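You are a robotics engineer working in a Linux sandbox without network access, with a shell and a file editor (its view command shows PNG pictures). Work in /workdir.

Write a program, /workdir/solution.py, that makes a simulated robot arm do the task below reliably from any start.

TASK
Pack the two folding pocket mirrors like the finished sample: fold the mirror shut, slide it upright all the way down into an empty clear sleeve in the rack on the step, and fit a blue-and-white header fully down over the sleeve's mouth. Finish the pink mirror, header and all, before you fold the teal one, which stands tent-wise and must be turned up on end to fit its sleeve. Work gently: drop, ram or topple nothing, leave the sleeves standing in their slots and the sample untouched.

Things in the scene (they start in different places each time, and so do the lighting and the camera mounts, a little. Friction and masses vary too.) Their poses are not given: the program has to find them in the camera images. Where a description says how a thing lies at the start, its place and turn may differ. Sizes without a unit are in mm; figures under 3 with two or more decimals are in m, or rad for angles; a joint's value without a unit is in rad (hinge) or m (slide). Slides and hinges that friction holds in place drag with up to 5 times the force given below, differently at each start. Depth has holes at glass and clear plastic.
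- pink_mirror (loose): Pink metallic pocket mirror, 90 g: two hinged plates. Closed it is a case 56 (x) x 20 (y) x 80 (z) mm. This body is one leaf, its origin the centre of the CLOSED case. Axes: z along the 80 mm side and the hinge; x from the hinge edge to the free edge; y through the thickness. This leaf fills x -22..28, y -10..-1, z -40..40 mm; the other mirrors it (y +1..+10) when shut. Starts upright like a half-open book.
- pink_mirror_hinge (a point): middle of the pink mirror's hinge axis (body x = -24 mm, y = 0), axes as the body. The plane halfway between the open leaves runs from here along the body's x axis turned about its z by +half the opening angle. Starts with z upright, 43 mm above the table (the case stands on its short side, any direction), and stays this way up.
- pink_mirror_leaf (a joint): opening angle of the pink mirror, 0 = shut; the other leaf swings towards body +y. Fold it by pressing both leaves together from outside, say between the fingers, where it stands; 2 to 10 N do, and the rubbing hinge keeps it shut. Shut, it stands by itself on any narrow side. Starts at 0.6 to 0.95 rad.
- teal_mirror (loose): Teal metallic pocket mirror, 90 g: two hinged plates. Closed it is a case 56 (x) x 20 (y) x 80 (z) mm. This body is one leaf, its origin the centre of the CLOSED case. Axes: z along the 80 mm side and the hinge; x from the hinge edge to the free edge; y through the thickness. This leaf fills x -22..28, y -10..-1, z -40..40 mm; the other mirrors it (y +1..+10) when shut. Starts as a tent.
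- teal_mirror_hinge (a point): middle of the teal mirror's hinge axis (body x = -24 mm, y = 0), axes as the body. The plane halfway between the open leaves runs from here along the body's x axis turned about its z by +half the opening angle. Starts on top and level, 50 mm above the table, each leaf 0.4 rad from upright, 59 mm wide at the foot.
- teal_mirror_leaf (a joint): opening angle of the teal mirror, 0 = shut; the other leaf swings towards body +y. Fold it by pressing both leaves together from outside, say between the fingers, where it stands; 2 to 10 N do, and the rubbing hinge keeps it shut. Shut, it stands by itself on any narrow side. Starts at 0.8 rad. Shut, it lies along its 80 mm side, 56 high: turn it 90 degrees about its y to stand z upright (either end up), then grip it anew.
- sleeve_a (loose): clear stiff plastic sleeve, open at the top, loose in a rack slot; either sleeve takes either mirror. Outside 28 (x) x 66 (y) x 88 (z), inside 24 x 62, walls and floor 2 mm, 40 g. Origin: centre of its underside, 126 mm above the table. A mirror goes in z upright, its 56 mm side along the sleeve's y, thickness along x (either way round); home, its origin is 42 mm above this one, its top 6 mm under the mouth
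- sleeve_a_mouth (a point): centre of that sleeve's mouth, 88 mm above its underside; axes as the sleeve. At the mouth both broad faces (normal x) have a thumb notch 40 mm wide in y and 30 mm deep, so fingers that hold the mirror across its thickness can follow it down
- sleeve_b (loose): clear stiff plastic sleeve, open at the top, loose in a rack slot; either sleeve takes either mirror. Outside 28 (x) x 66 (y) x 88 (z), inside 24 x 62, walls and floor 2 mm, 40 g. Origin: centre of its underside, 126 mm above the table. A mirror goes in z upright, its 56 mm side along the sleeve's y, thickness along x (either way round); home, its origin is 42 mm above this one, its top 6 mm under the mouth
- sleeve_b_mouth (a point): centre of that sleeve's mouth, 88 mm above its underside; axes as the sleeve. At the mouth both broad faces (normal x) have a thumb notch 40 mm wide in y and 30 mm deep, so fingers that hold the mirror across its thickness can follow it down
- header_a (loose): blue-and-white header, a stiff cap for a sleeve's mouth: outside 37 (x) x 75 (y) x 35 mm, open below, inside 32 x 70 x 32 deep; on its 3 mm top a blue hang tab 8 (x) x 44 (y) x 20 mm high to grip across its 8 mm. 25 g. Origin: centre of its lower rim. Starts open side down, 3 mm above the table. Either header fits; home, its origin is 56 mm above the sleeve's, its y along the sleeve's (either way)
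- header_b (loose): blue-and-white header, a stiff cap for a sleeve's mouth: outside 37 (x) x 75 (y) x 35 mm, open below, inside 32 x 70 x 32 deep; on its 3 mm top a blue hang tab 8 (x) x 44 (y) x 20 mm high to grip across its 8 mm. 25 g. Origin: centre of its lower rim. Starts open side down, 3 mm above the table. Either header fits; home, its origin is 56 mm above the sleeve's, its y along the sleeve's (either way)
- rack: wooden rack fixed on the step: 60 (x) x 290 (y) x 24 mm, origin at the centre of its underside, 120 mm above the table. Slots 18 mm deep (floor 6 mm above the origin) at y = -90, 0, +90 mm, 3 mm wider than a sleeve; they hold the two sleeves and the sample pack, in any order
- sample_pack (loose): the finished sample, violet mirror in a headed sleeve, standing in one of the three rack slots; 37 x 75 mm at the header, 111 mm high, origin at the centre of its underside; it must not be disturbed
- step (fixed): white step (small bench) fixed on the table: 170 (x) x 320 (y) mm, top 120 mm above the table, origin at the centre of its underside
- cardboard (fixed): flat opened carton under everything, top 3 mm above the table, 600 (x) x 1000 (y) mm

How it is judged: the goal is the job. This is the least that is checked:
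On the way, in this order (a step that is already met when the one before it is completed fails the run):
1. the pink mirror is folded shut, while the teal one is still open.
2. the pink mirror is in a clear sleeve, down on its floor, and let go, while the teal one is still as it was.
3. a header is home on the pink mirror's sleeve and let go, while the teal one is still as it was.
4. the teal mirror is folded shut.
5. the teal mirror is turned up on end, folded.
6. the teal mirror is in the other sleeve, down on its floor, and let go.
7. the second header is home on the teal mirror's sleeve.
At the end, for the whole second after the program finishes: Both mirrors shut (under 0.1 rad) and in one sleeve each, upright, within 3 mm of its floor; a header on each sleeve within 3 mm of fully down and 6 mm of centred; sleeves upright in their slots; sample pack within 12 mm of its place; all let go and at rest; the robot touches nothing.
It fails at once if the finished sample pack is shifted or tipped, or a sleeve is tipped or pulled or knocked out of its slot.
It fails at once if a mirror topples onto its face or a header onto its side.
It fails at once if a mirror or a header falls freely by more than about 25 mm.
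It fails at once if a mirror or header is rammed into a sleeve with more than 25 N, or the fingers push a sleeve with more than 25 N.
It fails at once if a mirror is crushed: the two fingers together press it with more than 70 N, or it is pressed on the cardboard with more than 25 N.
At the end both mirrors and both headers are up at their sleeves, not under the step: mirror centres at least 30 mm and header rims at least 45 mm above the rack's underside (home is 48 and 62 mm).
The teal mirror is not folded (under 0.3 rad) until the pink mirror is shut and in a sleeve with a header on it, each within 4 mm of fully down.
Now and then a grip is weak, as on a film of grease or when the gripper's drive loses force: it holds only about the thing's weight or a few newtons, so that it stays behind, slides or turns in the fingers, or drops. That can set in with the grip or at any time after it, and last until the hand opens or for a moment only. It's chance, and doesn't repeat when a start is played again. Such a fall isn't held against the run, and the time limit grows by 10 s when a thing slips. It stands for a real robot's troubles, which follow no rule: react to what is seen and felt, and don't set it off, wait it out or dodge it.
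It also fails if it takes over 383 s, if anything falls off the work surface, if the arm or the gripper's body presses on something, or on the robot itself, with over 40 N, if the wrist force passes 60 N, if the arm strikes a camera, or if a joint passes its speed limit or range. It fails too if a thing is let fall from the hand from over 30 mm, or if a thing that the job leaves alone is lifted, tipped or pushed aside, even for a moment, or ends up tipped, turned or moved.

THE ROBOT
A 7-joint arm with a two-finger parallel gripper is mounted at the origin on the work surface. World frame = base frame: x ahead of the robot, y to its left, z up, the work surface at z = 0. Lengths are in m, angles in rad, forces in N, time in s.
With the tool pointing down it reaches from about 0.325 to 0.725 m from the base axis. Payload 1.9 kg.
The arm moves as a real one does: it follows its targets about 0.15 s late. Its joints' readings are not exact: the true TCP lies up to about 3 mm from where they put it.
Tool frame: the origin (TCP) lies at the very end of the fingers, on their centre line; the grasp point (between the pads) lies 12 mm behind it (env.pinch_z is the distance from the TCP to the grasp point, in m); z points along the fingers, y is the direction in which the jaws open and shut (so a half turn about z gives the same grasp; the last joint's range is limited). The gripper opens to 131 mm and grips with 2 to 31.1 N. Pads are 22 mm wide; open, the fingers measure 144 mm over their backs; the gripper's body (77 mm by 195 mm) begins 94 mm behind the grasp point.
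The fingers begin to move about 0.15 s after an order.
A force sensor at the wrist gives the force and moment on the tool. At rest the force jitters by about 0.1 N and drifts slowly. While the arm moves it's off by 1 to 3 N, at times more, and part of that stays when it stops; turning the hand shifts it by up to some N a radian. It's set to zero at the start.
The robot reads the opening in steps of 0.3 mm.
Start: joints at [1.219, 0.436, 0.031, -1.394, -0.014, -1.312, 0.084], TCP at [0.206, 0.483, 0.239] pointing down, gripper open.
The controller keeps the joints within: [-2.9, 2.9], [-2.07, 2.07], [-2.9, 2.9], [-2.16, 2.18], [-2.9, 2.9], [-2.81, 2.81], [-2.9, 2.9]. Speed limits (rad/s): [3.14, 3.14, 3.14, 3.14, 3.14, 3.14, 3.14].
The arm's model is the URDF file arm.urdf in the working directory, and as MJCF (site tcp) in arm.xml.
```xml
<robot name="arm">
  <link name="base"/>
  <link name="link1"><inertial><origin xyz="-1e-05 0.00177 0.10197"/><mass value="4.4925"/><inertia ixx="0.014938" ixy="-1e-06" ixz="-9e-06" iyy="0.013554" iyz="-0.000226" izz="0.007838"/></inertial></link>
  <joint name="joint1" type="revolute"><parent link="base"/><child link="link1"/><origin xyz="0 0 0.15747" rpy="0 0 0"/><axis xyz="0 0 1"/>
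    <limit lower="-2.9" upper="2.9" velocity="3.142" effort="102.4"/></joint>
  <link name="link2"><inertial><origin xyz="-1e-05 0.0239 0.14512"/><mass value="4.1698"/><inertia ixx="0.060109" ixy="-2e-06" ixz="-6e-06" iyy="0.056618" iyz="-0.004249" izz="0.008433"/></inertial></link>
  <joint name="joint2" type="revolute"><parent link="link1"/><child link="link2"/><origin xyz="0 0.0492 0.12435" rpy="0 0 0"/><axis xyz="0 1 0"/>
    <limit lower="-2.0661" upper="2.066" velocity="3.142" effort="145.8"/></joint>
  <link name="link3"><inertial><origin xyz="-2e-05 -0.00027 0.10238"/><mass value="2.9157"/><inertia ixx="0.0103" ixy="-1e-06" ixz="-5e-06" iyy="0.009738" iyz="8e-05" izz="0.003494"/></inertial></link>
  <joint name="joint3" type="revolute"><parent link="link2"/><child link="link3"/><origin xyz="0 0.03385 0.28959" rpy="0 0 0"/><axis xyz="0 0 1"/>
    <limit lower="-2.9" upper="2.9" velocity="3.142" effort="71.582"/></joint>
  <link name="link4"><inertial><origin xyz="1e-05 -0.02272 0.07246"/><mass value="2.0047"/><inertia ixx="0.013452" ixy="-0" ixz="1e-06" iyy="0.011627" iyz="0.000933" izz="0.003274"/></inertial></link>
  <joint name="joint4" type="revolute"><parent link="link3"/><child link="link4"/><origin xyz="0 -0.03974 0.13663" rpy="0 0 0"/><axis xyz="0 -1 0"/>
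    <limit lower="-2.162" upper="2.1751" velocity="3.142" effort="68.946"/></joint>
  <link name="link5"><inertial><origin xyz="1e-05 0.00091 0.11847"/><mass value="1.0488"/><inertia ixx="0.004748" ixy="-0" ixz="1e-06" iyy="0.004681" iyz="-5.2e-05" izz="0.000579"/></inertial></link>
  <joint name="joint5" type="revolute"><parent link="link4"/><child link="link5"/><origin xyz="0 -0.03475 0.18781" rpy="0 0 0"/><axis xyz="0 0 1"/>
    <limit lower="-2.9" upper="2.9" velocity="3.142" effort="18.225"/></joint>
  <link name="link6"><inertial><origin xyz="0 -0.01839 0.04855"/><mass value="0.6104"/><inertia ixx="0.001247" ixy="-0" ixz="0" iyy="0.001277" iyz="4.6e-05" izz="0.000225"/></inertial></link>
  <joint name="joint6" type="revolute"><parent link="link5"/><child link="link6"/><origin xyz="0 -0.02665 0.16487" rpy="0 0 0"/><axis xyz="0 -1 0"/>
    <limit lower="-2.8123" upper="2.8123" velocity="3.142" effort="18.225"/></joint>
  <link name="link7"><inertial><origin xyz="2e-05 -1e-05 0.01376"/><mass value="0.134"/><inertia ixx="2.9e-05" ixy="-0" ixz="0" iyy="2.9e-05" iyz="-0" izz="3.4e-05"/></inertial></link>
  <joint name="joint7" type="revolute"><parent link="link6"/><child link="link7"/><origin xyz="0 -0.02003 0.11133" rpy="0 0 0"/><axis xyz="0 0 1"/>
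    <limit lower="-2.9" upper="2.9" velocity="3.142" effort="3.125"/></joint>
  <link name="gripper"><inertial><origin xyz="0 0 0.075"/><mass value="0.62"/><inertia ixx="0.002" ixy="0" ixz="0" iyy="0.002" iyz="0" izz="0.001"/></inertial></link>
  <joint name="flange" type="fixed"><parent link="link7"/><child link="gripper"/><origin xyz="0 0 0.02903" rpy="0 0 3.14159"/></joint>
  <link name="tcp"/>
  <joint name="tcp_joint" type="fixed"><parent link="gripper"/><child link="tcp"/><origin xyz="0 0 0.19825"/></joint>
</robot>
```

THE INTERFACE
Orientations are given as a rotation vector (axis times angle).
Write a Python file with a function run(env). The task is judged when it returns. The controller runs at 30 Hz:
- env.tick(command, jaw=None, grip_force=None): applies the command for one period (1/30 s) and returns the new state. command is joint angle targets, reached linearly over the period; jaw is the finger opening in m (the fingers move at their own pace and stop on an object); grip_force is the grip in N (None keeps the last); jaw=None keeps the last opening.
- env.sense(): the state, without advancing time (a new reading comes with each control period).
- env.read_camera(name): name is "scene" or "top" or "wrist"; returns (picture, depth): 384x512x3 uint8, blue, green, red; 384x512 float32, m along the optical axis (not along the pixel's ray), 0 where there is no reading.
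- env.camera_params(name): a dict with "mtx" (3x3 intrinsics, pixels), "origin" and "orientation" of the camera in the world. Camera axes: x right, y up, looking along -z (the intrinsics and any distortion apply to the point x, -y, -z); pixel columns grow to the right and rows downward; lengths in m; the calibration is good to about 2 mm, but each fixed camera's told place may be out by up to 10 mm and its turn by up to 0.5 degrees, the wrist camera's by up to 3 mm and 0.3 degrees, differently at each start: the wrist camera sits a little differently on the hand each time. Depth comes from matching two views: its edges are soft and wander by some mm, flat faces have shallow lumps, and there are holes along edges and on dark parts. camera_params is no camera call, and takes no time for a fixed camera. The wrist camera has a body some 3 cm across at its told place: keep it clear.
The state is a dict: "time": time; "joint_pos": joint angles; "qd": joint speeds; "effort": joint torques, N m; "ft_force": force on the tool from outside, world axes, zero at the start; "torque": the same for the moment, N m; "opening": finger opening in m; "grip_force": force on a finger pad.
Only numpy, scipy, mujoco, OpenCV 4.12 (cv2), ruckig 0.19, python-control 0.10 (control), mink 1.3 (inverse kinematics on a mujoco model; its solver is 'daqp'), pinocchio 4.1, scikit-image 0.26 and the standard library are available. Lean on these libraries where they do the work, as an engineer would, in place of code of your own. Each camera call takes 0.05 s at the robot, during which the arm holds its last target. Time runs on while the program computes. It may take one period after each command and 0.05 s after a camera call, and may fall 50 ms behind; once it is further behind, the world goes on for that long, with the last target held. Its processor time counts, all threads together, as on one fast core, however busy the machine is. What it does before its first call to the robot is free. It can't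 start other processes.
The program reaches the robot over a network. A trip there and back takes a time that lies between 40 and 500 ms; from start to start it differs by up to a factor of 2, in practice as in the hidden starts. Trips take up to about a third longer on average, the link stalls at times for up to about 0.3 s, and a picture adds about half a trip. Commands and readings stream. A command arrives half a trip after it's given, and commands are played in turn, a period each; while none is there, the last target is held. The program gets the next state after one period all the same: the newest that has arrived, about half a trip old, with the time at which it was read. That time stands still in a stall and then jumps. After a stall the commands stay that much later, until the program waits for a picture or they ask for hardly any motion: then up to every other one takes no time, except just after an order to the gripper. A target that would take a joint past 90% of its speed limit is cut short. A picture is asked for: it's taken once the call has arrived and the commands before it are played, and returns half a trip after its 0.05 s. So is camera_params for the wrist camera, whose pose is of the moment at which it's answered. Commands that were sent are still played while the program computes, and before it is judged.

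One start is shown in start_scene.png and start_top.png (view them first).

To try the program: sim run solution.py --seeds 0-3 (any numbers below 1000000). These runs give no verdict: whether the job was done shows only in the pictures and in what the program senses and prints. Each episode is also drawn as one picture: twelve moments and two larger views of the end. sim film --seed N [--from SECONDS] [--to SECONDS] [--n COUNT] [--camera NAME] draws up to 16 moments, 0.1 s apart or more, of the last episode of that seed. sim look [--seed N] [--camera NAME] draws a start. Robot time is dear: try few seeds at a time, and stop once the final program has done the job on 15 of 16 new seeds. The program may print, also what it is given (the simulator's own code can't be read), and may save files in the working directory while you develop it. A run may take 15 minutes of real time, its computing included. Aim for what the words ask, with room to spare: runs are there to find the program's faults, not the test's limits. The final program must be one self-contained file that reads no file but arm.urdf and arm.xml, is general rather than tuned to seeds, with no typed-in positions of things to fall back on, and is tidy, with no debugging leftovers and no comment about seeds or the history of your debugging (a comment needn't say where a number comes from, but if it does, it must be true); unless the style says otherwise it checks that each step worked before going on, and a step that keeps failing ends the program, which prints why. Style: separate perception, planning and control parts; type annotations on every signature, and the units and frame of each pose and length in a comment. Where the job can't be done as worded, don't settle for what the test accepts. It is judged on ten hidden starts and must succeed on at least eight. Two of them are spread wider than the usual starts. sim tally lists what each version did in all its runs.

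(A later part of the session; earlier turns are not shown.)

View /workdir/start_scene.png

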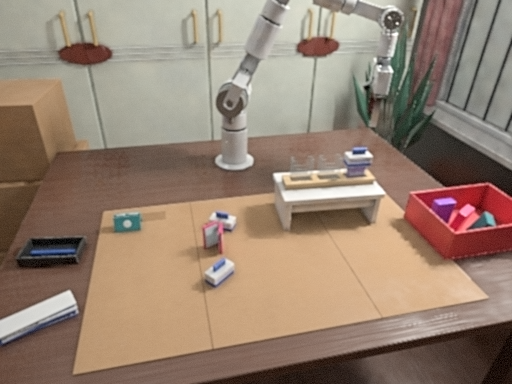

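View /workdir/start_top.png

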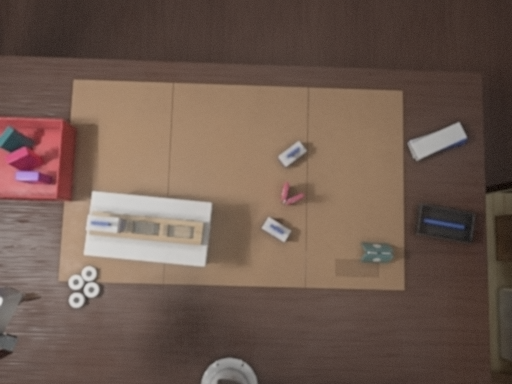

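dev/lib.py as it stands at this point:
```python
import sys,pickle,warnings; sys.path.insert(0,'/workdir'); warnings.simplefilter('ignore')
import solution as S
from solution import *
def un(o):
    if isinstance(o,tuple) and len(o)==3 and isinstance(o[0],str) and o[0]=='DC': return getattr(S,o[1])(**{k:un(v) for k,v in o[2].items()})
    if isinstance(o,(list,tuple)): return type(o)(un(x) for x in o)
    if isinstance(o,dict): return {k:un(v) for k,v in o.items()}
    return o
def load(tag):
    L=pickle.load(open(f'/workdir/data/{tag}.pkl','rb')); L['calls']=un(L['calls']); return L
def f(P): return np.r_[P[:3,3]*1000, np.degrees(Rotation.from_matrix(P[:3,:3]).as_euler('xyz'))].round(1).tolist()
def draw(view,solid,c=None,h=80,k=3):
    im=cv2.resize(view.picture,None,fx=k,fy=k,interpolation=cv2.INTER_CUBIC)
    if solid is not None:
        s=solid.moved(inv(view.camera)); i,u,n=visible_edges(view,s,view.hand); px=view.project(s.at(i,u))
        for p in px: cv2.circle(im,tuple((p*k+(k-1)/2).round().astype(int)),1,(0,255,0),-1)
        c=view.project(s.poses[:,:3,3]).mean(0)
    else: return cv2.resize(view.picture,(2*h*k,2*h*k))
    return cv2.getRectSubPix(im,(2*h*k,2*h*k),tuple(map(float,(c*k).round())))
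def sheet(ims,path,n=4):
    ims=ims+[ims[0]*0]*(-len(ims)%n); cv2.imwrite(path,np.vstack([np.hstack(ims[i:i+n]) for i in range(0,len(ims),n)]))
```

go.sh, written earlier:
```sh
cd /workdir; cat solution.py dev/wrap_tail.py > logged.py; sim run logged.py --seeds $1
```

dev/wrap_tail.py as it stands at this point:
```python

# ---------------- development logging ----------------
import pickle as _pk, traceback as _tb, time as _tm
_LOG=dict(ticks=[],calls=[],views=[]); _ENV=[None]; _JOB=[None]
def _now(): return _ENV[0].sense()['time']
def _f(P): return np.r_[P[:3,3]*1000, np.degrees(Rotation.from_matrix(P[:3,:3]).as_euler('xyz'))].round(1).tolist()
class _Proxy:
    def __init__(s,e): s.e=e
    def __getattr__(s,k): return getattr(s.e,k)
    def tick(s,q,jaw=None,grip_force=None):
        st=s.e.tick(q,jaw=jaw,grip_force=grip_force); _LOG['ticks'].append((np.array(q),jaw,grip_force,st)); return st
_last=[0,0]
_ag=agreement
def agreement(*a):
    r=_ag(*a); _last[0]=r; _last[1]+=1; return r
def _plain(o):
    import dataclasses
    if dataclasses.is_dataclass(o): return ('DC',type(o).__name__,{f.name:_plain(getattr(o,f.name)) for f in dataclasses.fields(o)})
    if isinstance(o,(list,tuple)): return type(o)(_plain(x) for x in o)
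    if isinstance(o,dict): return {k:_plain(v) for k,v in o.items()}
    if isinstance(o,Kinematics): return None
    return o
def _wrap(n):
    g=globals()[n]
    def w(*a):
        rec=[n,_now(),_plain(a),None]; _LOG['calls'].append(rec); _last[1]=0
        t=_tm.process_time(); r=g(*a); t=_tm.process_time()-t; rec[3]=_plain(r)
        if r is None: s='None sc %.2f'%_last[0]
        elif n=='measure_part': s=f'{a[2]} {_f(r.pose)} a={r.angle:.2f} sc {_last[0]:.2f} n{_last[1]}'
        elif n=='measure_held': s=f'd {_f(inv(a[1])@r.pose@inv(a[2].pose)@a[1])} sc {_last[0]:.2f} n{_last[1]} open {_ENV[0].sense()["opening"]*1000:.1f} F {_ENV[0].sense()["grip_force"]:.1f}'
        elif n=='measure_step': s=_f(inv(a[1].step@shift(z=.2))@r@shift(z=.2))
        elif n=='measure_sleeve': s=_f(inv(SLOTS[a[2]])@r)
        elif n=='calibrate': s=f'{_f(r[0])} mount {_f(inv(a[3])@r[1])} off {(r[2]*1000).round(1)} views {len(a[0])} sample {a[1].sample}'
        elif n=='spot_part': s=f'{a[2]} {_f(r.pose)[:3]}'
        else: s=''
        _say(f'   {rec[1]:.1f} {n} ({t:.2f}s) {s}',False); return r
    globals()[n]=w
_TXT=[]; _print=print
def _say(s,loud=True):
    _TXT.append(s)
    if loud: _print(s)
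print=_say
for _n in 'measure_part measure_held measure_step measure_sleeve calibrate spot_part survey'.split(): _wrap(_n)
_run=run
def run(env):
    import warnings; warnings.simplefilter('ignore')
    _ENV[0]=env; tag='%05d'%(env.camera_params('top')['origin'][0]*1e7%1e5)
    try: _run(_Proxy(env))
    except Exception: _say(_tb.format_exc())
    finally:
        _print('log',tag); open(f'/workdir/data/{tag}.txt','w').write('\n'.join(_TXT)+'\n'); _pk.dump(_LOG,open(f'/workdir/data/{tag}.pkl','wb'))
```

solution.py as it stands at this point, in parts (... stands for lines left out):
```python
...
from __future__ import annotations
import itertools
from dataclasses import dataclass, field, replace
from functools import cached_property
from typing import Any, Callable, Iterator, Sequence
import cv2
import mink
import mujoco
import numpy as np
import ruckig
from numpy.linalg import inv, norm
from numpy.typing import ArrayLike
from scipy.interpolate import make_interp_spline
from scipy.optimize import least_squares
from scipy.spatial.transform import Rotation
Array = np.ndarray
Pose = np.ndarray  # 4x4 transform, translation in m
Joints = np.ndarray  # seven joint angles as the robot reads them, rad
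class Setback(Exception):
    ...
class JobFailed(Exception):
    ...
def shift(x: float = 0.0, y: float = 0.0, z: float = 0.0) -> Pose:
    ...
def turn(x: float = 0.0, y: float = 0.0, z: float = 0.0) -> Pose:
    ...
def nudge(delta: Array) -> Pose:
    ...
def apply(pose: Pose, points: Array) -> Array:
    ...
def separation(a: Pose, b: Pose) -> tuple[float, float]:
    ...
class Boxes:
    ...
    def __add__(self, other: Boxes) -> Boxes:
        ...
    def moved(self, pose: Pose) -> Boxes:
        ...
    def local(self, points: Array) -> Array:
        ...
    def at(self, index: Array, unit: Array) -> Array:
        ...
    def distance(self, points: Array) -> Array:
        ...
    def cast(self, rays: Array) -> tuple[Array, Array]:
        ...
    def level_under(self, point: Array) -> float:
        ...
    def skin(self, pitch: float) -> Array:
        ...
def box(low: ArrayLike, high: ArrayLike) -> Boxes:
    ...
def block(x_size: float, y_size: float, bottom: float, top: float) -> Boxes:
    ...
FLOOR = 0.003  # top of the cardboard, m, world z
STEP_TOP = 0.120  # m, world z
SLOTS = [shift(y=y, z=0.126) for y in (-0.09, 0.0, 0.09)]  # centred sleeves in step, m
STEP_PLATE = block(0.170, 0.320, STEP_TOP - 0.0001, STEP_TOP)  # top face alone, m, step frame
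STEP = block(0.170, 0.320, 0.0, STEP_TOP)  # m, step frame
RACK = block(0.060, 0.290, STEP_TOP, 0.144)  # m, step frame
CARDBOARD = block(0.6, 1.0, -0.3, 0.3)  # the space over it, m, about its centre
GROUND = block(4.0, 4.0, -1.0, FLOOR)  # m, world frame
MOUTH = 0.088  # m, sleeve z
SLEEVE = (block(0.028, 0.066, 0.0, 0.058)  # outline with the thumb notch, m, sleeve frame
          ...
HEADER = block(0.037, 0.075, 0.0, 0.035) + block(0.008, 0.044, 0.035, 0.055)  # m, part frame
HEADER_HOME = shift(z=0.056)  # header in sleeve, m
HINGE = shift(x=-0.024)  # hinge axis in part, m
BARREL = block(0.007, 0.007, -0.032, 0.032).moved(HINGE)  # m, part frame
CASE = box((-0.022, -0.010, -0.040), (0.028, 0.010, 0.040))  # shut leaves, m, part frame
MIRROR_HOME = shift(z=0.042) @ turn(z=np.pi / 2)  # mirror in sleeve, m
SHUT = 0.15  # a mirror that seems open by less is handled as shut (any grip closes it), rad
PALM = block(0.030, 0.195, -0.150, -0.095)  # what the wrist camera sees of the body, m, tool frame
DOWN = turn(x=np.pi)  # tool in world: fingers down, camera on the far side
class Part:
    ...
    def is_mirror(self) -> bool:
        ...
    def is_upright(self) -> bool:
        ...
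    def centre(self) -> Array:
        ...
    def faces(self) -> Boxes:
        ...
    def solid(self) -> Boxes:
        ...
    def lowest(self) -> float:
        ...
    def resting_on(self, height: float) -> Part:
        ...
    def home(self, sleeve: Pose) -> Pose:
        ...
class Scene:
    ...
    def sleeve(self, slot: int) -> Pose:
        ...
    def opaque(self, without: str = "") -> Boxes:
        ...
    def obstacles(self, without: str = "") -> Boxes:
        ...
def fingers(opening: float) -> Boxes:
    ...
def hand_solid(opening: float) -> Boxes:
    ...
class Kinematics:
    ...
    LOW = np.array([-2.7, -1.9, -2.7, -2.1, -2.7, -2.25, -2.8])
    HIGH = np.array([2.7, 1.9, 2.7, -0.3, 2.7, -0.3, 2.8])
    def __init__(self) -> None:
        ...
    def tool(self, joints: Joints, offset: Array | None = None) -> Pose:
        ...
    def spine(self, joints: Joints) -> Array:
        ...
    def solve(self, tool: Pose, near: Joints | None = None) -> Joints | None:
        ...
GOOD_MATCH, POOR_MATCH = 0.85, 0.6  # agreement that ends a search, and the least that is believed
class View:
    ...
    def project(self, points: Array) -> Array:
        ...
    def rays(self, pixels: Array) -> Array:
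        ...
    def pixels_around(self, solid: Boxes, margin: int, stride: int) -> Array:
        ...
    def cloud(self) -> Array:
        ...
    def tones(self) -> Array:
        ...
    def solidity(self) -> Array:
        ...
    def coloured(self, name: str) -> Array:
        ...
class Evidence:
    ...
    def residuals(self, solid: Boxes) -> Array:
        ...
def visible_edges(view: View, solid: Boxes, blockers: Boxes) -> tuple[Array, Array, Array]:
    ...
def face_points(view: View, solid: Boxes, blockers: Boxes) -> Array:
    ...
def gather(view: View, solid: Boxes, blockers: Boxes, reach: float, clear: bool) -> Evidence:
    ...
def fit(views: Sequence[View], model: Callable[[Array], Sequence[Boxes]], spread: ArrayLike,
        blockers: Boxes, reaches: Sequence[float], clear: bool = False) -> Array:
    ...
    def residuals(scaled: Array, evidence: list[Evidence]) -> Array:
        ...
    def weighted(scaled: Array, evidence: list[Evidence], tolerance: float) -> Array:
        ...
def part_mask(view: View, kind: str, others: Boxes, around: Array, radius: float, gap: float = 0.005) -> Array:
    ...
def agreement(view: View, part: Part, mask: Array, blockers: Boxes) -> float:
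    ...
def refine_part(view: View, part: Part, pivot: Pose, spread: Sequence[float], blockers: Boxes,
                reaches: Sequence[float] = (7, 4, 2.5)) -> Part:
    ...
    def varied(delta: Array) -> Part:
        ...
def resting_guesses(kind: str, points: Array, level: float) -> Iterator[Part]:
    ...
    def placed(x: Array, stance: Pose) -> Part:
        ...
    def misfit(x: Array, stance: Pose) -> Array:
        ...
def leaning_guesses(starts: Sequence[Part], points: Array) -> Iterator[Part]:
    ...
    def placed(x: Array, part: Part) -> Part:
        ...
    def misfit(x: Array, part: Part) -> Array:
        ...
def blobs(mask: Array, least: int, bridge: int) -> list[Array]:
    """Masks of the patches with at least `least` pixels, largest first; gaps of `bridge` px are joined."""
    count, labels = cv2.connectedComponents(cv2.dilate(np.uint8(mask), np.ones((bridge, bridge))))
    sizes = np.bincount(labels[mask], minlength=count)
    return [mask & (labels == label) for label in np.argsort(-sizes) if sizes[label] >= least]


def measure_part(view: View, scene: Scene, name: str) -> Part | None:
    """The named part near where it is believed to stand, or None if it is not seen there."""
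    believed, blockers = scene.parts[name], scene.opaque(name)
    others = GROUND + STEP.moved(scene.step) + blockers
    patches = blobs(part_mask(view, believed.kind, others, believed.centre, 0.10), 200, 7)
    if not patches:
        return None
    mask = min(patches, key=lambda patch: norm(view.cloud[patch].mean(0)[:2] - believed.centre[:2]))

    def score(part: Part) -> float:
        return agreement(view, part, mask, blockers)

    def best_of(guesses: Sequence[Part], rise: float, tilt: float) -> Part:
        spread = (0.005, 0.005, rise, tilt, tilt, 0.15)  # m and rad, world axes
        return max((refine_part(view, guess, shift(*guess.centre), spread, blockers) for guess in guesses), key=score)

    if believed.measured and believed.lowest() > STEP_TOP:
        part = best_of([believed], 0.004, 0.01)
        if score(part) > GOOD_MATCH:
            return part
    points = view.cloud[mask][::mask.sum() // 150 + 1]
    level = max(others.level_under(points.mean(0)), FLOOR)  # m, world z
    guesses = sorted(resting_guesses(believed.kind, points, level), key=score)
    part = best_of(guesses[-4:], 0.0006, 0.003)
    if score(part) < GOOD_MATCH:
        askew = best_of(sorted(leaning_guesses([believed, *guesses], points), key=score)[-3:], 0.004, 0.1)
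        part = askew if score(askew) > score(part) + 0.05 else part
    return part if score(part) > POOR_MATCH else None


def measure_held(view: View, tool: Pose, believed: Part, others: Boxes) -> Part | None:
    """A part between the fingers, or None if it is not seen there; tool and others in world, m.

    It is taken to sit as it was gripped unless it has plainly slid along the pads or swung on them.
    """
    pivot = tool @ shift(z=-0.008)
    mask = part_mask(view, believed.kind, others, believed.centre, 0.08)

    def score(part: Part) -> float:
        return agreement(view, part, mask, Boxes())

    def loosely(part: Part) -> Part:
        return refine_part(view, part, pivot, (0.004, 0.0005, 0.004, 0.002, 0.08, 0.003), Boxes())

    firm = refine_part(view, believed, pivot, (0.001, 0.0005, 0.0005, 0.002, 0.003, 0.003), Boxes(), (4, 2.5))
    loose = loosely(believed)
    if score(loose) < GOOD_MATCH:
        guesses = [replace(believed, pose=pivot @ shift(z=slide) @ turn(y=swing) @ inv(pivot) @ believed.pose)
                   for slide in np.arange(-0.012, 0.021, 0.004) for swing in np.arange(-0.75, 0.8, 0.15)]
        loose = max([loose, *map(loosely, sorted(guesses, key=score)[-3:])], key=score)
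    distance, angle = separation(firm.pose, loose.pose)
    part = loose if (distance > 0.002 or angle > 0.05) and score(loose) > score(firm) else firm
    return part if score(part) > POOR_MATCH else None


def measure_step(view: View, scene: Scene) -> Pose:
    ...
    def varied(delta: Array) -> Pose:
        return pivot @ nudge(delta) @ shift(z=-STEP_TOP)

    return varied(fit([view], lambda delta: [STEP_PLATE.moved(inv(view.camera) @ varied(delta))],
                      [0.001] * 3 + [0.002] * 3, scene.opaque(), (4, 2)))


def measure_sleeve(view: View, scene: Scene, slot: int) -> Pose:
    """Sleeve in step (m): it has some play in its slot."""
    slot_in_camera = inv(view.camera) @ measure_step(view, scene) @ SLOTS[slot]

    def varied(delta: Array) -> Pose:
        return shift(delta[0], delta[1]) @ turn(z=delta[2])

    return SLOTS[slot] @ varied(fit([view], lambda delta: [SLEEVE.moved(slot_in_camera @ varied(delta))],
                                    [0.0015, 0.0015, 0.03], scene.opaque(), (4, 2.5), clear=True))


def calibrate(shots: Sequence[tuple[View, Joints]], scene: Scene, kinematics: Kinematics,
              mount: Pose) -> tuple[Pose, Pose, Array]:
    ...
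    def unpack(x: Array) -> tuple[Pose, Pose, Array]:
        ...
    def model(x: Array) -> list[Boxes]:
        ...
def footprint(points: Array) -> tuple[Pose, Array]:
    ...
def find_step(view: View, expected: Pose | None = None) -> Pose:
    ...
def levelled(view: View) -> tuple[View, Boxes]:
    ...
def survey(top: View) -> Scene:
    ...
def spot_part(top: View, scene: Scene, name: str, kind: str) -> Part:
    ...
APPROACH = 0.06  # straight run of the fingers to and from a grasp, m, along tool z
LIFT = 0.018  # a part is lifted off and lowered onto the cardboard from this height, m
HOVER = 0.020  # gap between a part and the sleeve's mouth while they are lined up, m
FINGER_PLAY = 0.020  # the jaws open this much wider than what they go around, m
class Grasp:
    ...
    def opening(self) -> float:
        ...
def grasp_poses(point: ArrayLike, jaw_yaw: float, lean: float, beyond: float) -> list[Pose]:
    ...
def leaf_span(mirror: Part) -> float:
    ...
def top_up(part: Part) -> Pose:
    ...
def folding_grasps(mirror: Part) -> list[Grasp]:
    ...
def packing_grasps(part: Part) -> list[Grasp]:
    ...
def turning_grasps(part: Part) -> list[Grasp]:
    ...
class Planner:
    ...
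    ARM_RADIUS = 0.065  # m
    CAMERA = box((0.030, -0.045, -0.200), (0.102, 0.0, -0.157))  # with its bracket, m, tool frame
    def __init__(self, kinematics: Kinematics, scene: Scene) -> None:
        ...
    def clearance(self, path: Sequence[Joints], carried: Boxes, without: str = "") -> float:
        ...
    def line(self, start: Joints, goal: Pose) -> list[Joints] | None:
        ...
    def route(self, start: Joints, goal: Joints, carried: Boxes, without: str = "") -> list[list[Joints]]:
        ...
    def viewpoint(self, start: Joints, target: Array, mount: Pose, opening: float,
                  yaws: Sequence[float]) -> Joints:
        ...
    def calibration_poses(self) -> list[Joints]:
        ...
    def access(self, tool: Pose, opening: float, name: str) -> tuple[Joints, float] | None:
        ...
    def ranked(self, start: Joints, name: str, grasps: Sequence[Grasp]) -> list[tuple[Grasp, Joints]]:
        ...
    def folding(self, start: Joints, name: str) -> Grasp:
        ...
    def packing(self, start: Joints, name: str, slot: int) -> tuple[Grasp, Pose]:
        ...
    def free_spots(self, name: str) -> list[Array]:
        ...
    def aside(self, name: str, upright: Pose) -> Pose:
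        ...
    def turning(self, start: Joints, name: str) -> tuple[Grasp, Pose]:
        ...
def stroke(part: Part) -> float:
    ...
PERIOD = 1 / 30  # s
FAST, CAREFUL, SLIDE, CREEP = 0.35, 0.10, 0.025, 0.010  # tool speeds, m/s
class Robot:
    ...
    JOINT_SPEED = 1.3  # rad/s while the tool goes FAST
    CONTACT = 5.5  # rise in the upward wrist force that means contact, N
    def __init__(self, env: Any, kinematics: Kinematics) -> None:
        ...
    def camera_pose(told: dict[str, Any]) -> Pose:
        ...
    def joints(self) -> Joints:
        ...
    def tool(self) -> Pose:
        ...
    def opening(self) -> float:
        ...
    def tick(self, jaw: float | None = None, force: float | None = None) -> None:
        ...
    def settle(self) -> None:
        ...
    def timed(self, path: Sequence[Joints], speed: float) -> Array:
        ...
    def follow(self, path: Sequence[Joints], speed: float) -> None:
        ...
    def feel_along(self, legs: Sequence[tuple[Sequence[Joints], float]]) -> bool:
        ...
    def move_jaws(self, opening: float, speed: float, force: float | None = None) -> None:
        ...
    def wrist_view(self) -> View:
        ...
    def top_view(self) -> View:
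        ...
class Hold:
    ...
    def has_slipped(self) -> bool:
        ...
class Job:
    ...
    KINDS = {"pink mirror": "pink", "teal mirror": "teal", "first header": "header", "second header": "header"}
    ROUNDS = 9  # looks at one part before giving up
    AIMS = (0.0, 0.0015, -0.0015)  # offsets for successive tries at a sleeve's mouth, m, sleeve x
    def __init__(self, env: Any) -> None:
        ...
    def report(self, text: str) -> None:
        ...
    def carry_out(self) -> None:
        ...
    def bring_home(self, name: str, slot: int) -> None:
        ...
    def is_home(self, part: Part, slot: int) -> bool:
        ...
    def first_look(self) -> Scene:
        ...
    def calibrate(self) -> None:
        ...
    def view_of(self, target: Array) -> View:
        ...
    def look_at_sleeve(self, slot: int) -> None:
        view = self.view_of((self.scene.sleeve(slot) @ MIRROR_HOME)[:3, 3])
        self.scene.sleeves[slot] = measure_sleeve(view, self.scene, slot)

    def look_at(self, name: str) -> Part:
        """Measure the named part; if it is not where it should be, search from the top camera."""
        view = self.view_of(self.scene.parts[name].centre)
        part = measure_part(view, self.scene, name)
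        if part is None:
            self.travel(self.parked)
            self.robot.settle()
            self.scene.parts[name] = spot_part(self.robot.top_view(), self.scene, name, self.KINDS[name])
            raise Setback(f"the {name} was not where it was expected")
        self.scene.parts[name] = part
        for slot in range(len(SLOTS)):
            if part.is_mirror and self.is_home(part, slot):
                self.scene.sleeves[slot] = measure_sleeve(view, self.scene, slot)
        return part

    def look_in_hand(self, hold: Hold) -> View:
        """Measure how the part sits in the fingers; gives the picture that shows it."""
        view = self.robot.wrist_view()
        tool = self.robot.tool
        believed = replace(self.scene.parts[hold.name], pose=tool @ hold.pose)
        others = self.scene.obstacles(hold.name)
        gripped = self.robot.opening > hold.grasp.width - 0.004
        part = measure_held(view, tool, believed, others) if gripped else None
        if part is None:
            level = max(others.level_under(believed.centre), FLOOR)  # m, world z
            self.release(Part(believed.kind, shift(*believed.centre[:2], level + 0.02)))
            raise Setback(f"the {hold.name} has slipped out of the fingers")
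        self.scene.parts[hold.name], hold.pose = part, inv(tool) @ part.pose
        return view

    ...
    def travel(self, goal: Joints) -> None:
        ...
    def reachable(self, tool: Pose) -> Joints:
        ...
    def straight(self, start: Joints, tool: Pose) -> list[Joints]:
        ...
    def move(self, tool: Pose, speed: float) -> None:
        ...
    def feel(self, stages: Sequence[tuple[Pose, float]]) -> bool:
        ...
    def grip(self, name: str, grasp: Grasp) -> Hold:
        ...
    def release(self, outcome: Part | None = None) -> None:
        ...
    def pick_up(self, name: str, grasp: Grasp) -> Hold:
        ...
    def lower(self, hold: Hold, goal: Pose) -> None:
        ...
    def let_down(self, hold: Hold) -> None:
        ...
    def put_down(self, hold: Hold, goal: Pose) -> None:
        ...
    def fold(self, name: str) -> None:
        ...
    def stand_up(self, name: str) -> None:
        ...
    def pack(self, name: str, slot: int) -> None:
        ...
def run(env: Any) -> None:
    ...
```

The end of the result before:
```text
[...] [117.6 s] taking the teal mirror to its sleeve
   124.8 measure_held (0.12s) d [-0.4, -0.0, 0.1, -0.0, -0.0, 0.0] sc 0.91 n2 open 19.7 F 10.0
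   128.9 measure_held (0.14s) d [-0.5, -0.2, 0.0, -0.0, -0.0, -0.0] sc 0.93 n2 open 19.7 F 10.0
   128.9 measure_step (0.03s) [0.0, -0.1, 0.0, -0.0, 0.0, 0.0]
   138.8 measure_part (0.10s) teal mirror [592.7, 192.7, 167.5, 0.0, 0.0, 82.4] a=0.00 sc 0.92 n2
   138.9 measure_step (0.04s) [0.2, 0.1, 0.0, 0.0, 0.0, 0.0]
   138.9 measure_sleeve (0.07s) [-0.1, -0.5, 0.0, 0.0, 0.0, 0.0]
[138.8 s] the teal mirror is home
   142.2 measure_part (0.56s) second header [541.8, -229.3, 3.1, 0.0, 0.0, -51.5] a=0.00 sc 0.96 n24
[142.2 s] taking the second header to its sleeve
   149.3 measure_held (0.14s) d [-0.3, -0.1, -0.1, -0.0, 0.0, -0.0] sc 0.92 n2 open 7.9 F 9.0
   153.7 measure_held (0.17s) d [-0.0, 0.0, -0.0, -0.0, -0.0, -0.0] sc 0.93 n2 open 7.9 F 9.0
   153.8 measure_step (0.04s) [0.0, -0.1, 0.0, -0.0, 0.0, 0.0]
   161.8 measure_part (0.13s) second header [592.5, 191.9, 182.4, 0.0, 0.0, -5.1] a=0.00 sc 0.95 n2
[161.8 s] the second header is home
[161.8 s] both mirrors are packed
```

```bash
cd /workdir; cp $(ls -t pics/film_*_5.png | head -1) pics/last.png; bash dev/go.sh 11-14
```

View /workdir/pics/last.png

```text
seed 11: ran (182.67 s, 10.2 s of it while the program computed)
  peaks (forces smoothed over 0.04 s; joint_speed as a share of its limit): {'wrist_N': 5.46, 'joint_speed': 0.41}
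  printed:
    [ 31.4 s] folding the pink mirror
    [ 44.5 s] taking the pink mirror to its sleeve
    [ 67.3 s] the pink mirror is home
    [ 72.2 s] taking the first header to its sleeve
    [ 80.0 s] there is no clear path for the arm
    [ 86.6 s] taking the first header to its sleeve
    [107.0 s] the first header is home
    [111.3 s] standing the teal mirror up
    [135.4 s] taking the teal mirror to its sleeve
    [158.0 s] the teal mirror is home
    [160.9 s] taking the second header to its sleeve
    [181.1 s] the second header is home
    [181.1 s] both mirrors are packed
    log 62765
seed 12: ran (169.48 s, 9.24 s of it while the program computed)
  peaks (forces smoothed over 0.04 s; joint_speed as a share of its limit): {'wrist_N': 3.02, 'joint_speed': 0.41}
  printed:
    [ 32.5 s] folding the pink mirror
    [ 47.5 s] taking the pink mirror to its sleeve
    [ 70.6 s] the pink mirror is home
    [ 74.7 s] taking the first header to its sleeve
    [ 95.8 s] the first header is home
    [ 99.7 s] standing the teal mirror up
    [123.5 s] taking the teal mirror to its sleeve
    [146.1 s] the teal mirror is home
    [148.8 s] taking the second header to its sleeve
    [167.9 s] the second header is home
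    [167.9 s] both mirrors are packed
    log 89766
seed 13: ran (158.31 s, 10.09 s of it while the program computed)
  peaks (forces smoothed over 0.04 s; joint_speed as a share of its limit): {'wrist_N': 6.75, 'joint_speed': 0.41}
  printed:
    [ 30.2 s] folding the pink mirror
    [ 41.6 s] taking the pink mirror to its sleeve
    [ 62.6 s] the pink mirror is home
    [ 66.8 s] taking the first header to its sleeve
    [ 86.1 s] the first header is home
    [ 89.6 s] standing the teal mirror up
    [113.3 s] taking the teal mirror to its sleeve
    [133.8 s] the teal mirror is home
    [136.5 s] taking the second header to its sleeve
    [156.7 s] the second header is home
    [156.7 s] both mirrors are packed
    log 57254
seed 14: ran (162.52 s, 10.62 s of it while the program computed)
  peaks (forces smoothed over 0.04 s; joint_speed as a share of its limit): {'wrist_N': 6.43, 'joint_speed': 0.41}
  printed:
    [ 32.4 s] folding the pink mirror
    [ 43.5 s] taking the pink mirror to its sleeve
    [ 64.8 s] the pink mirror is home
    [ 68.7 s] taking the first header to its sleeve
    [ 88.4 s] the first header is home
    [ 91.2 s] standing the teal mirror up
    [115.2 s] taking the teal mirror to its sleeve
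    [137.5 s] the teal mirror is home
    [141.4 s] taking the second header to its sleeve
    [160.9 s] the second header is home
    [160.9 s] both mirrors are packed
    log 20640
seed 11 drawn, picture: /workdir/pics/film_9_11.png
seed 12 drawn, picture: /workdir/pics/film_9_12.png
seed 13 drawn, picture: /workdir/pics/film_9_13.png
seed 14 drawn, picture: /workdir/pics/film_9_14.png
4 run
```

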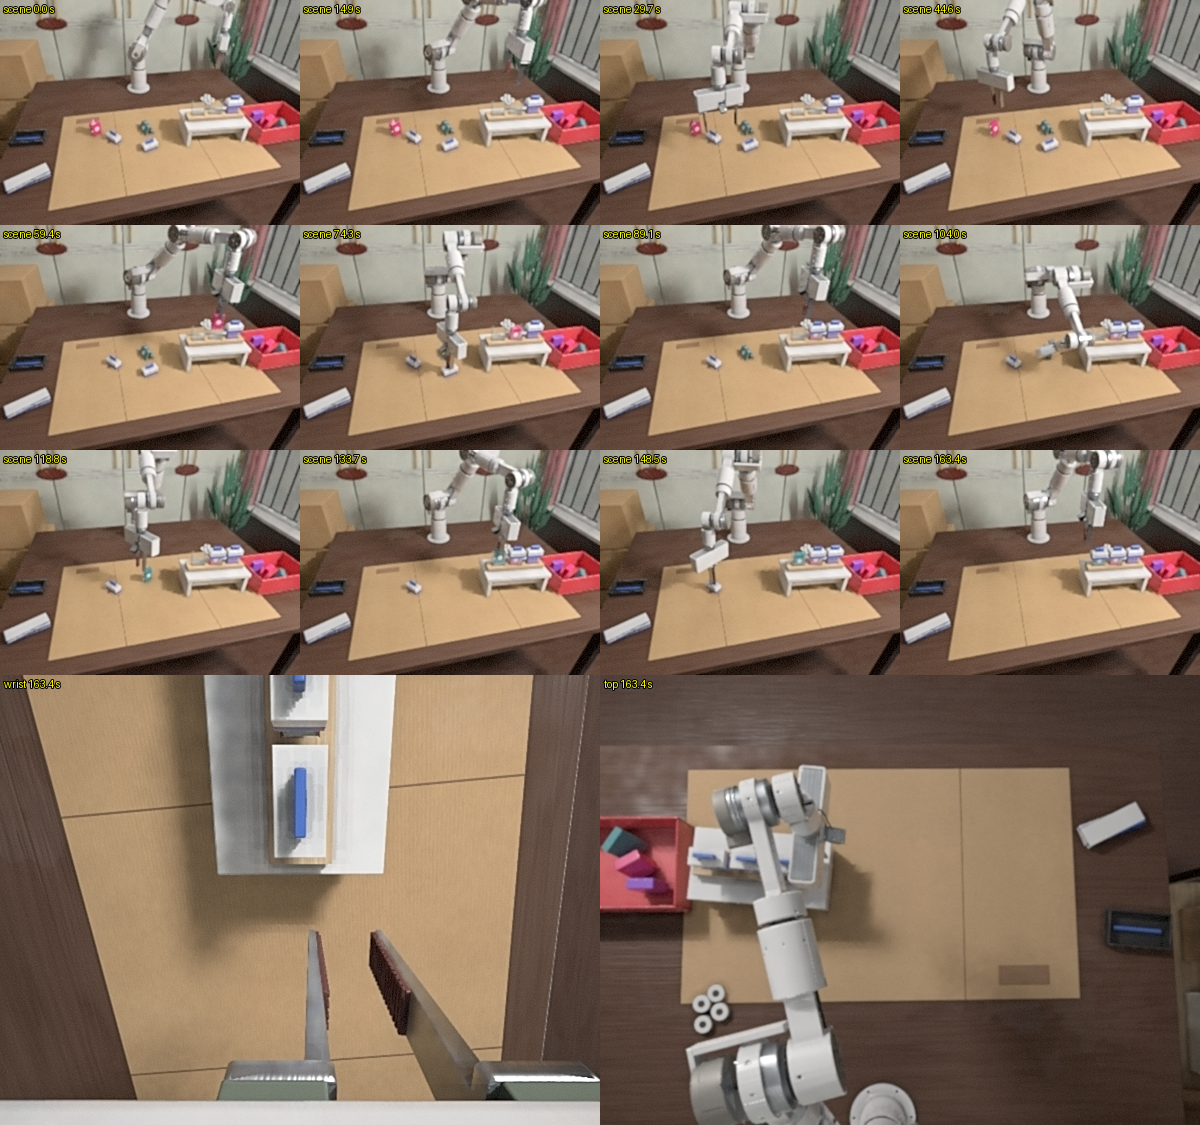

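```bash
cd /workdir; cat > dev/summ.py <<'E'
from lib import *
import re
for tag in sys.argv[1:]:
    L=load(tag); K=Kinematics(); K.offset=[c for c in L['calls'] if c[0]=='calibrate'][0][3][2]
    txt=open(f'data/{tag}.txt').read(); print('==',tag,re.findall('calibrate.*',txt)[0])
    print(' min score',min(re.findall(r'sc (\S+)',txt)),' sleeves',[np.array(f(inv(SLOTS[c[2][2]])@c[3]))[[0,1,5]].tolist() for c in L['calls'] if c[0]=='measure_sleeve'])
    print(' home',[((c[3].pose-c[3].home(min((c[2][1].sleeve(s) for s in range(3)),key=lambda p:norm(p[:2,3]-c[3].pose[:2,3]))))[:3,3]*1000).round(1).tolist() for c in L['calls'] if c[0]=='measure_part' and c[3] and c[3].pose[2,3]>.13])
    print(' held',[np.array(f(inv(c[2][1])@c[3].pose@inv(c[2][2].pose)@c[2][1]))[[0,1,2,4]].tolist() for c in L['calls'] if c[0]=='measure_held' and c[3]])
    st=[s for *_,s in L['ticks']]; F=np.array([s['ft_force'] for s in st]); t=np.array([s['time'] for s in st]); n=norm(F,axis=1)
    for _ in range(4):
        i=n.argmax()
        if n[i]>3.8: print('  peak %.1f'%t[i],F[i].round(1),(K.tool(st[i]['joint_pos'])[:3,3]*1000).round(),'open %.0f'%(st[i]['opening']*1000))
        n[abs(t-t[i])<3]=0
    cmd=0;jaw=1;ev=[];full=False
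    for q,j,g,s in L['ticks']:
        cmd=g or cmd
        if j is not None and j>jaw+1e-4: full=False
        jaw=jaw if j is None else j
        if not full and j is None and cmd and s['grip_force']>.9*cmd and jaw<s['opening']-.005: full=s['time']
        if full and s['grip_force']<.6*cmd:
            if ev and s['time']-ev[-1][1]<.4: ev[-1][1]=round(s['time'],2); ev[-1][2]=min(ev[-1][2],round(s['grip_force'],2))
            else: ev.append([round(s['time'],2)]*2+[round(s['grip_force'],2),round(s['time']-full,1)])
    print('  weak',ev)
E
python3 dev/summ.py 14495 62765 89766 57254 20640; sed -n '/67.3 s/,/107.0 s/p' data/62765.txt
```

```text
== 14495 calibrate (0.45s) [600.1, 282.0, 0.0, 0.0, 0.0, -4.9] mount [-1.3, 2.7, -3.9, -0.0, -0.1, 0.1] off [-0.2 -0.3 -1.3 -0.6 -2.  -0.6  0.4] views 5 sample 2
 min score 0.89  sleeves [[0.1, -1.3, -0.0], [0.2, -0.7, -0.2], [-0.1, -0.5, 0.0], [-0.1, -0.5, 0.0]]
 home [[0.4, 0.9, -0.3], [-0.1, 0.2, 0.7], [0.1, 1.1, -0.5], [0.1, 0.1, 0.4]]
 held [[-0.1, -0.2, 0.1, -0.0], [-0.5, 0.0, 0.0, -0.0], [0.1, 0.1, -0.2, 0.0], [0.0, -0.1, -0.0, -0.0], [-2.9, -0.1, -2.5, -0.2], [-1.2, -0.1, -0.2, 0.0], [0.2, 0.0, 0.0, -0.0], [-0.4, -0.0, 0.1, -0.0], [-0.5, -0.2, 0.0, -0.0], [-0.3, -0.1, -0.1, 0.0], [-0.0, 0.0, -0.0, -0.0]]
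  peak 113.3 [-1.5 -0.8  5.2] [495. -31.  35.] open 20
  peak 20.7 [-0.2 -3.4 -3.1] [624.  17. 195.] open 131
  peak 55.3 [-1.6 -2.6 -3.3] [630. 169. 287.] open 20
  peak 90.5 [-1.  -3.8 -1.2] [608.  10. 188.] open 28
  weak []
== 62765 calibrate (0.38s) [589.9, 263.9, 0.0, 0.0, 0.0, -10.7] mount [-1.4, -0.8, -4.1, 0.1, -0.3, 0.1] off [-0.1 -0.1 -1.4 -0.6 -2.4 -0.5  0.5] views 5 sample 1
 min score 0.89  sleeves [[0.5, -0.3, -0.0], [0.5, -0.4, -0.1], [-0.2, -0.5, 0.1], [-0.2, -0.8, -0.1]]
 home [[0.9, 0.5, -1.0], [0.2, 0.3, 0.6], [0.5, 1.1, -0.2], [-0.1, 0.4, 0.6]]
 held [[-0.8, -0.7, 0.1, -0.0], [0.1, -0.1, 0.1, -0.0], [0.2, -0.1, -0.1, -0.0], [-0.2, -0.4, -0.1, 0.0], [0.0, -0.1, -0.0, 0.0], [-4.3, -0.1, -4.3, 3.3], [-0.3, -0.1, -0.0, -0.0], [0.0, -0.2, 0.1, 0.0], [-0.3, -0.3, 0.1, -0.0], [-0.1, -0.0, 0.1, -0.0], [0.4, -0.4, -0.1, -0.0], [0.2, -0.0, -0.1, 0.0]]
  peak 34.7 [-3.6 -0.3  5.9] [530.  43. 116.] open 131
  peak 82.9 [-1.6  1.   5.7] [ 605. -266.   44.] open 8
  peak 130.8 [-2.  -0.7  5.1] [ 435. -344.   37.] open 20
  peak 145.3 [ 0.8 -2.3 -4.9] [ 456. -328.  228.] open 20
  weak []
== 89766 calibrate (0.44s) [464.8, 232.7, 0.0, 0.0, 0.0, -7.2] mount [-0.2, 1.2, 0.7, 0.0, -0.0, 0.2] off [ 0.   0.2 -0.6 -0.7 -1.7 -0.5  0.5] views 5 sample 1
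 min score 0.91  sleeves [[-0.0, -0.3, 0.0], [-0.1, -0.4, 0.0], [0.0, -0.4, -0.0], [-0.1, -0.7, -0.0]]
 home [[-0.1, -0.8, -0.9], [-0.2, -0.5, -0.1], [-0.0, 1.1, -0.1], [0.1, 0.0, 0.8]]
 held [[-0.3, 0.2, 0.1, -0.0], [0.0, -0.2, 0.1, -0.0], [0.5, 0.0, -0.0, -0.0], [0.0, -0.2, -0.1, -0.0], [4.0, 0.2, -3.5, -1.8], [-0.1, 0.0, 0.0, 0.0], [0.2, 0.1, 0.0, -0.0], [0.1, 0.0, 0.1, -0.0], [-0.2, -0.1, 0.1, -0.0], [-0.3, -0.0, -0.0, 0.0], [0.2, -0.1, 0.1, 0.0]]
  peak 158.8 [-0.4  3.3  3.5] [511.  99. 268.] open 8
  peak 2.1 [ 4.3  0.6 -0.1] [355. 383. 269.] open 131
  peak 102.7 [ 0.6  4.3 -0.2] [ 623. -269.  104.] open 28
  peak 72.1 [3.  2.2 2.2] [542. 254. 218.] open 40
  weak []
== 57254 calibrate (0.47s) [629.8, 212.3, 0.0, 0.0, 0.0, -5.4] mount [-2.0, 0.6, -1.8, -0.1, -0.2, 0.1] off [-0.1  0.2 -1.2 -0.8 -2.  -0.8  0.5] views 5 sample 2
 min score 0.82  sleeves [[0.5, -1.0, 0.1], [0.4, -0.1, -0.1], [-0.0, -0.2, 0.0], [-0.1, -0.8, -0.0]]
 home [[0.4, -1.4, -0.6], [0.2, -1.1, 0.7], [0.6, 1.3, 0.1], [-0.1, 0.6, 1.5]]
 held [[-1.3, -0.1, -0.1, -0.0], [-0.2, -0.0, 0.0, -0.0], [-0.3, -0.1, -0.2, 0.0], [-0.0, -0.1, -0.1, 0.0], [-4.7, 0.2, -5.6, 2.1], [-0.1, 0.0, 0.0, -0.0], [-0.3, -0.1, -0.0, -0.0], [-0.7, 0.1, -0.1, -0.0], [-0.5, -0.1, -0.0, 0.0], [0.3, -0.2, -0.2, -0.0], [0.1, -0.2, -0.1, 0.0]]
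  peak 108.8 [-0.4 -2.6  6.2] [447. -27.  35.] open 20
  peak 23.4 [ 2.2 -4.6 -1.4] [605. -28. 148.] open 131
  peak 123.0 [ 0.5 -1.7 -4.2] [547.  23. 286.] open 20
  peak 26.7 [ 2.  -3.8  0.1] [ 597. -145.  135.] open 131
  weak []
== 20640 calibrate (0.52s) [459.9, 268.7, 0.0, 0.0, 0.0, 8.4] mount [-1.1, -0.5, -1.5, 0.1, -0.1, 0.2] off [-0.   0.1 -0.7 -0.6 -1.8 -0.5  0.5] views 5 sample 0
 min score 0.88  sleeves [[-0.0, -0.2, -0.1], [-0.1, -0.2, -0.1], [0.0, -0.7, -0.1], [-0.2, -0.6, 0.0]]
 home [[0.3, 1.9, -0.6], [0.0, 0.1, 0.5], [-0.5, 0.7, -0.5], [0.1, -0.5, 0.6]]
 held [[-0.3, -0.2, 0.2, -0.0], [-0.7, -0.1, 0.1, -0.0], [0.3, -0.1, 0.1, 0.0], [-0.0, -0.1, 0.1, 0.0], [-2.5, 0.0, -3.9, 5.1], [-0.2, -0.0, 0.0, -0.0], [0.0, 0.1, 0.1, -0.0], [-0.1, 0.1, 0.2, -0.0], [-0.2, -0.0, 0.2, -0.0], [0.1, -0.1, 0.1, -0.0], [0.3, -0.0, 0.1, -0.0]]
  peak 109.8 [-2.3 -1.9  5.5] [556.  -1.  39.] open 20
  peak 151.3 [-0.9  3.  -3.9] [597.  63. 305.] open 8
  peak 19.9 [2.9 2.1 3.3] [615. 104. 215.] open 131
  peak 52.6 [1.7 3.9 1. ] [ 523. -133.  252.] open 20
  weak []
[ 67.3 s] the pink mirror is home
   72.2 measure_part (0.63s) first header [606.0, -267.4, 3.2, 0.0, -0.0, 22.8] a=0.00 sc 0.95 n24
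[ 72.2 s] taking the first header to its sleeve
   80.0 measure_held (0.10s) d [0.2, -0.1, -0.1, -0.0, -0.0, 0.0] sc 0.90 n2 open 7.9 F 9.0
[ 80.0 s] there is no clear path for the arm
   86.6 measure_part (0.41s) first header [606.5, -267.5, 3.1, 0.0, 0.0, -157.3] a=0.00 sc 0.95 n24
[ 86.6 s] taking the first header to its sleeve
   93.4 measure_held (0.13s) d [-0.2, -0.4, -0.1, 0.0, 0.0, -0.0] sc 0.91 n2 open 7.9 F 9.0
   99.1 measure_held (0.17s) d [0.0, -0.1, -0.0, -0.0, 0.0, 0.0] sc 0.89 n2 open 7.9 F 9.0
   99.2 measure_step (0.03s) [0.1, -0.2, 0.1, 0.0, -0.0, -0.0]
   107.0 measure_part (0.19s) first header [606.4, 352.3, 182.6, 0.0, 0.0, -10.9] a=0.00 sc 0.97 n2
[107.0 s] the first header is home
```

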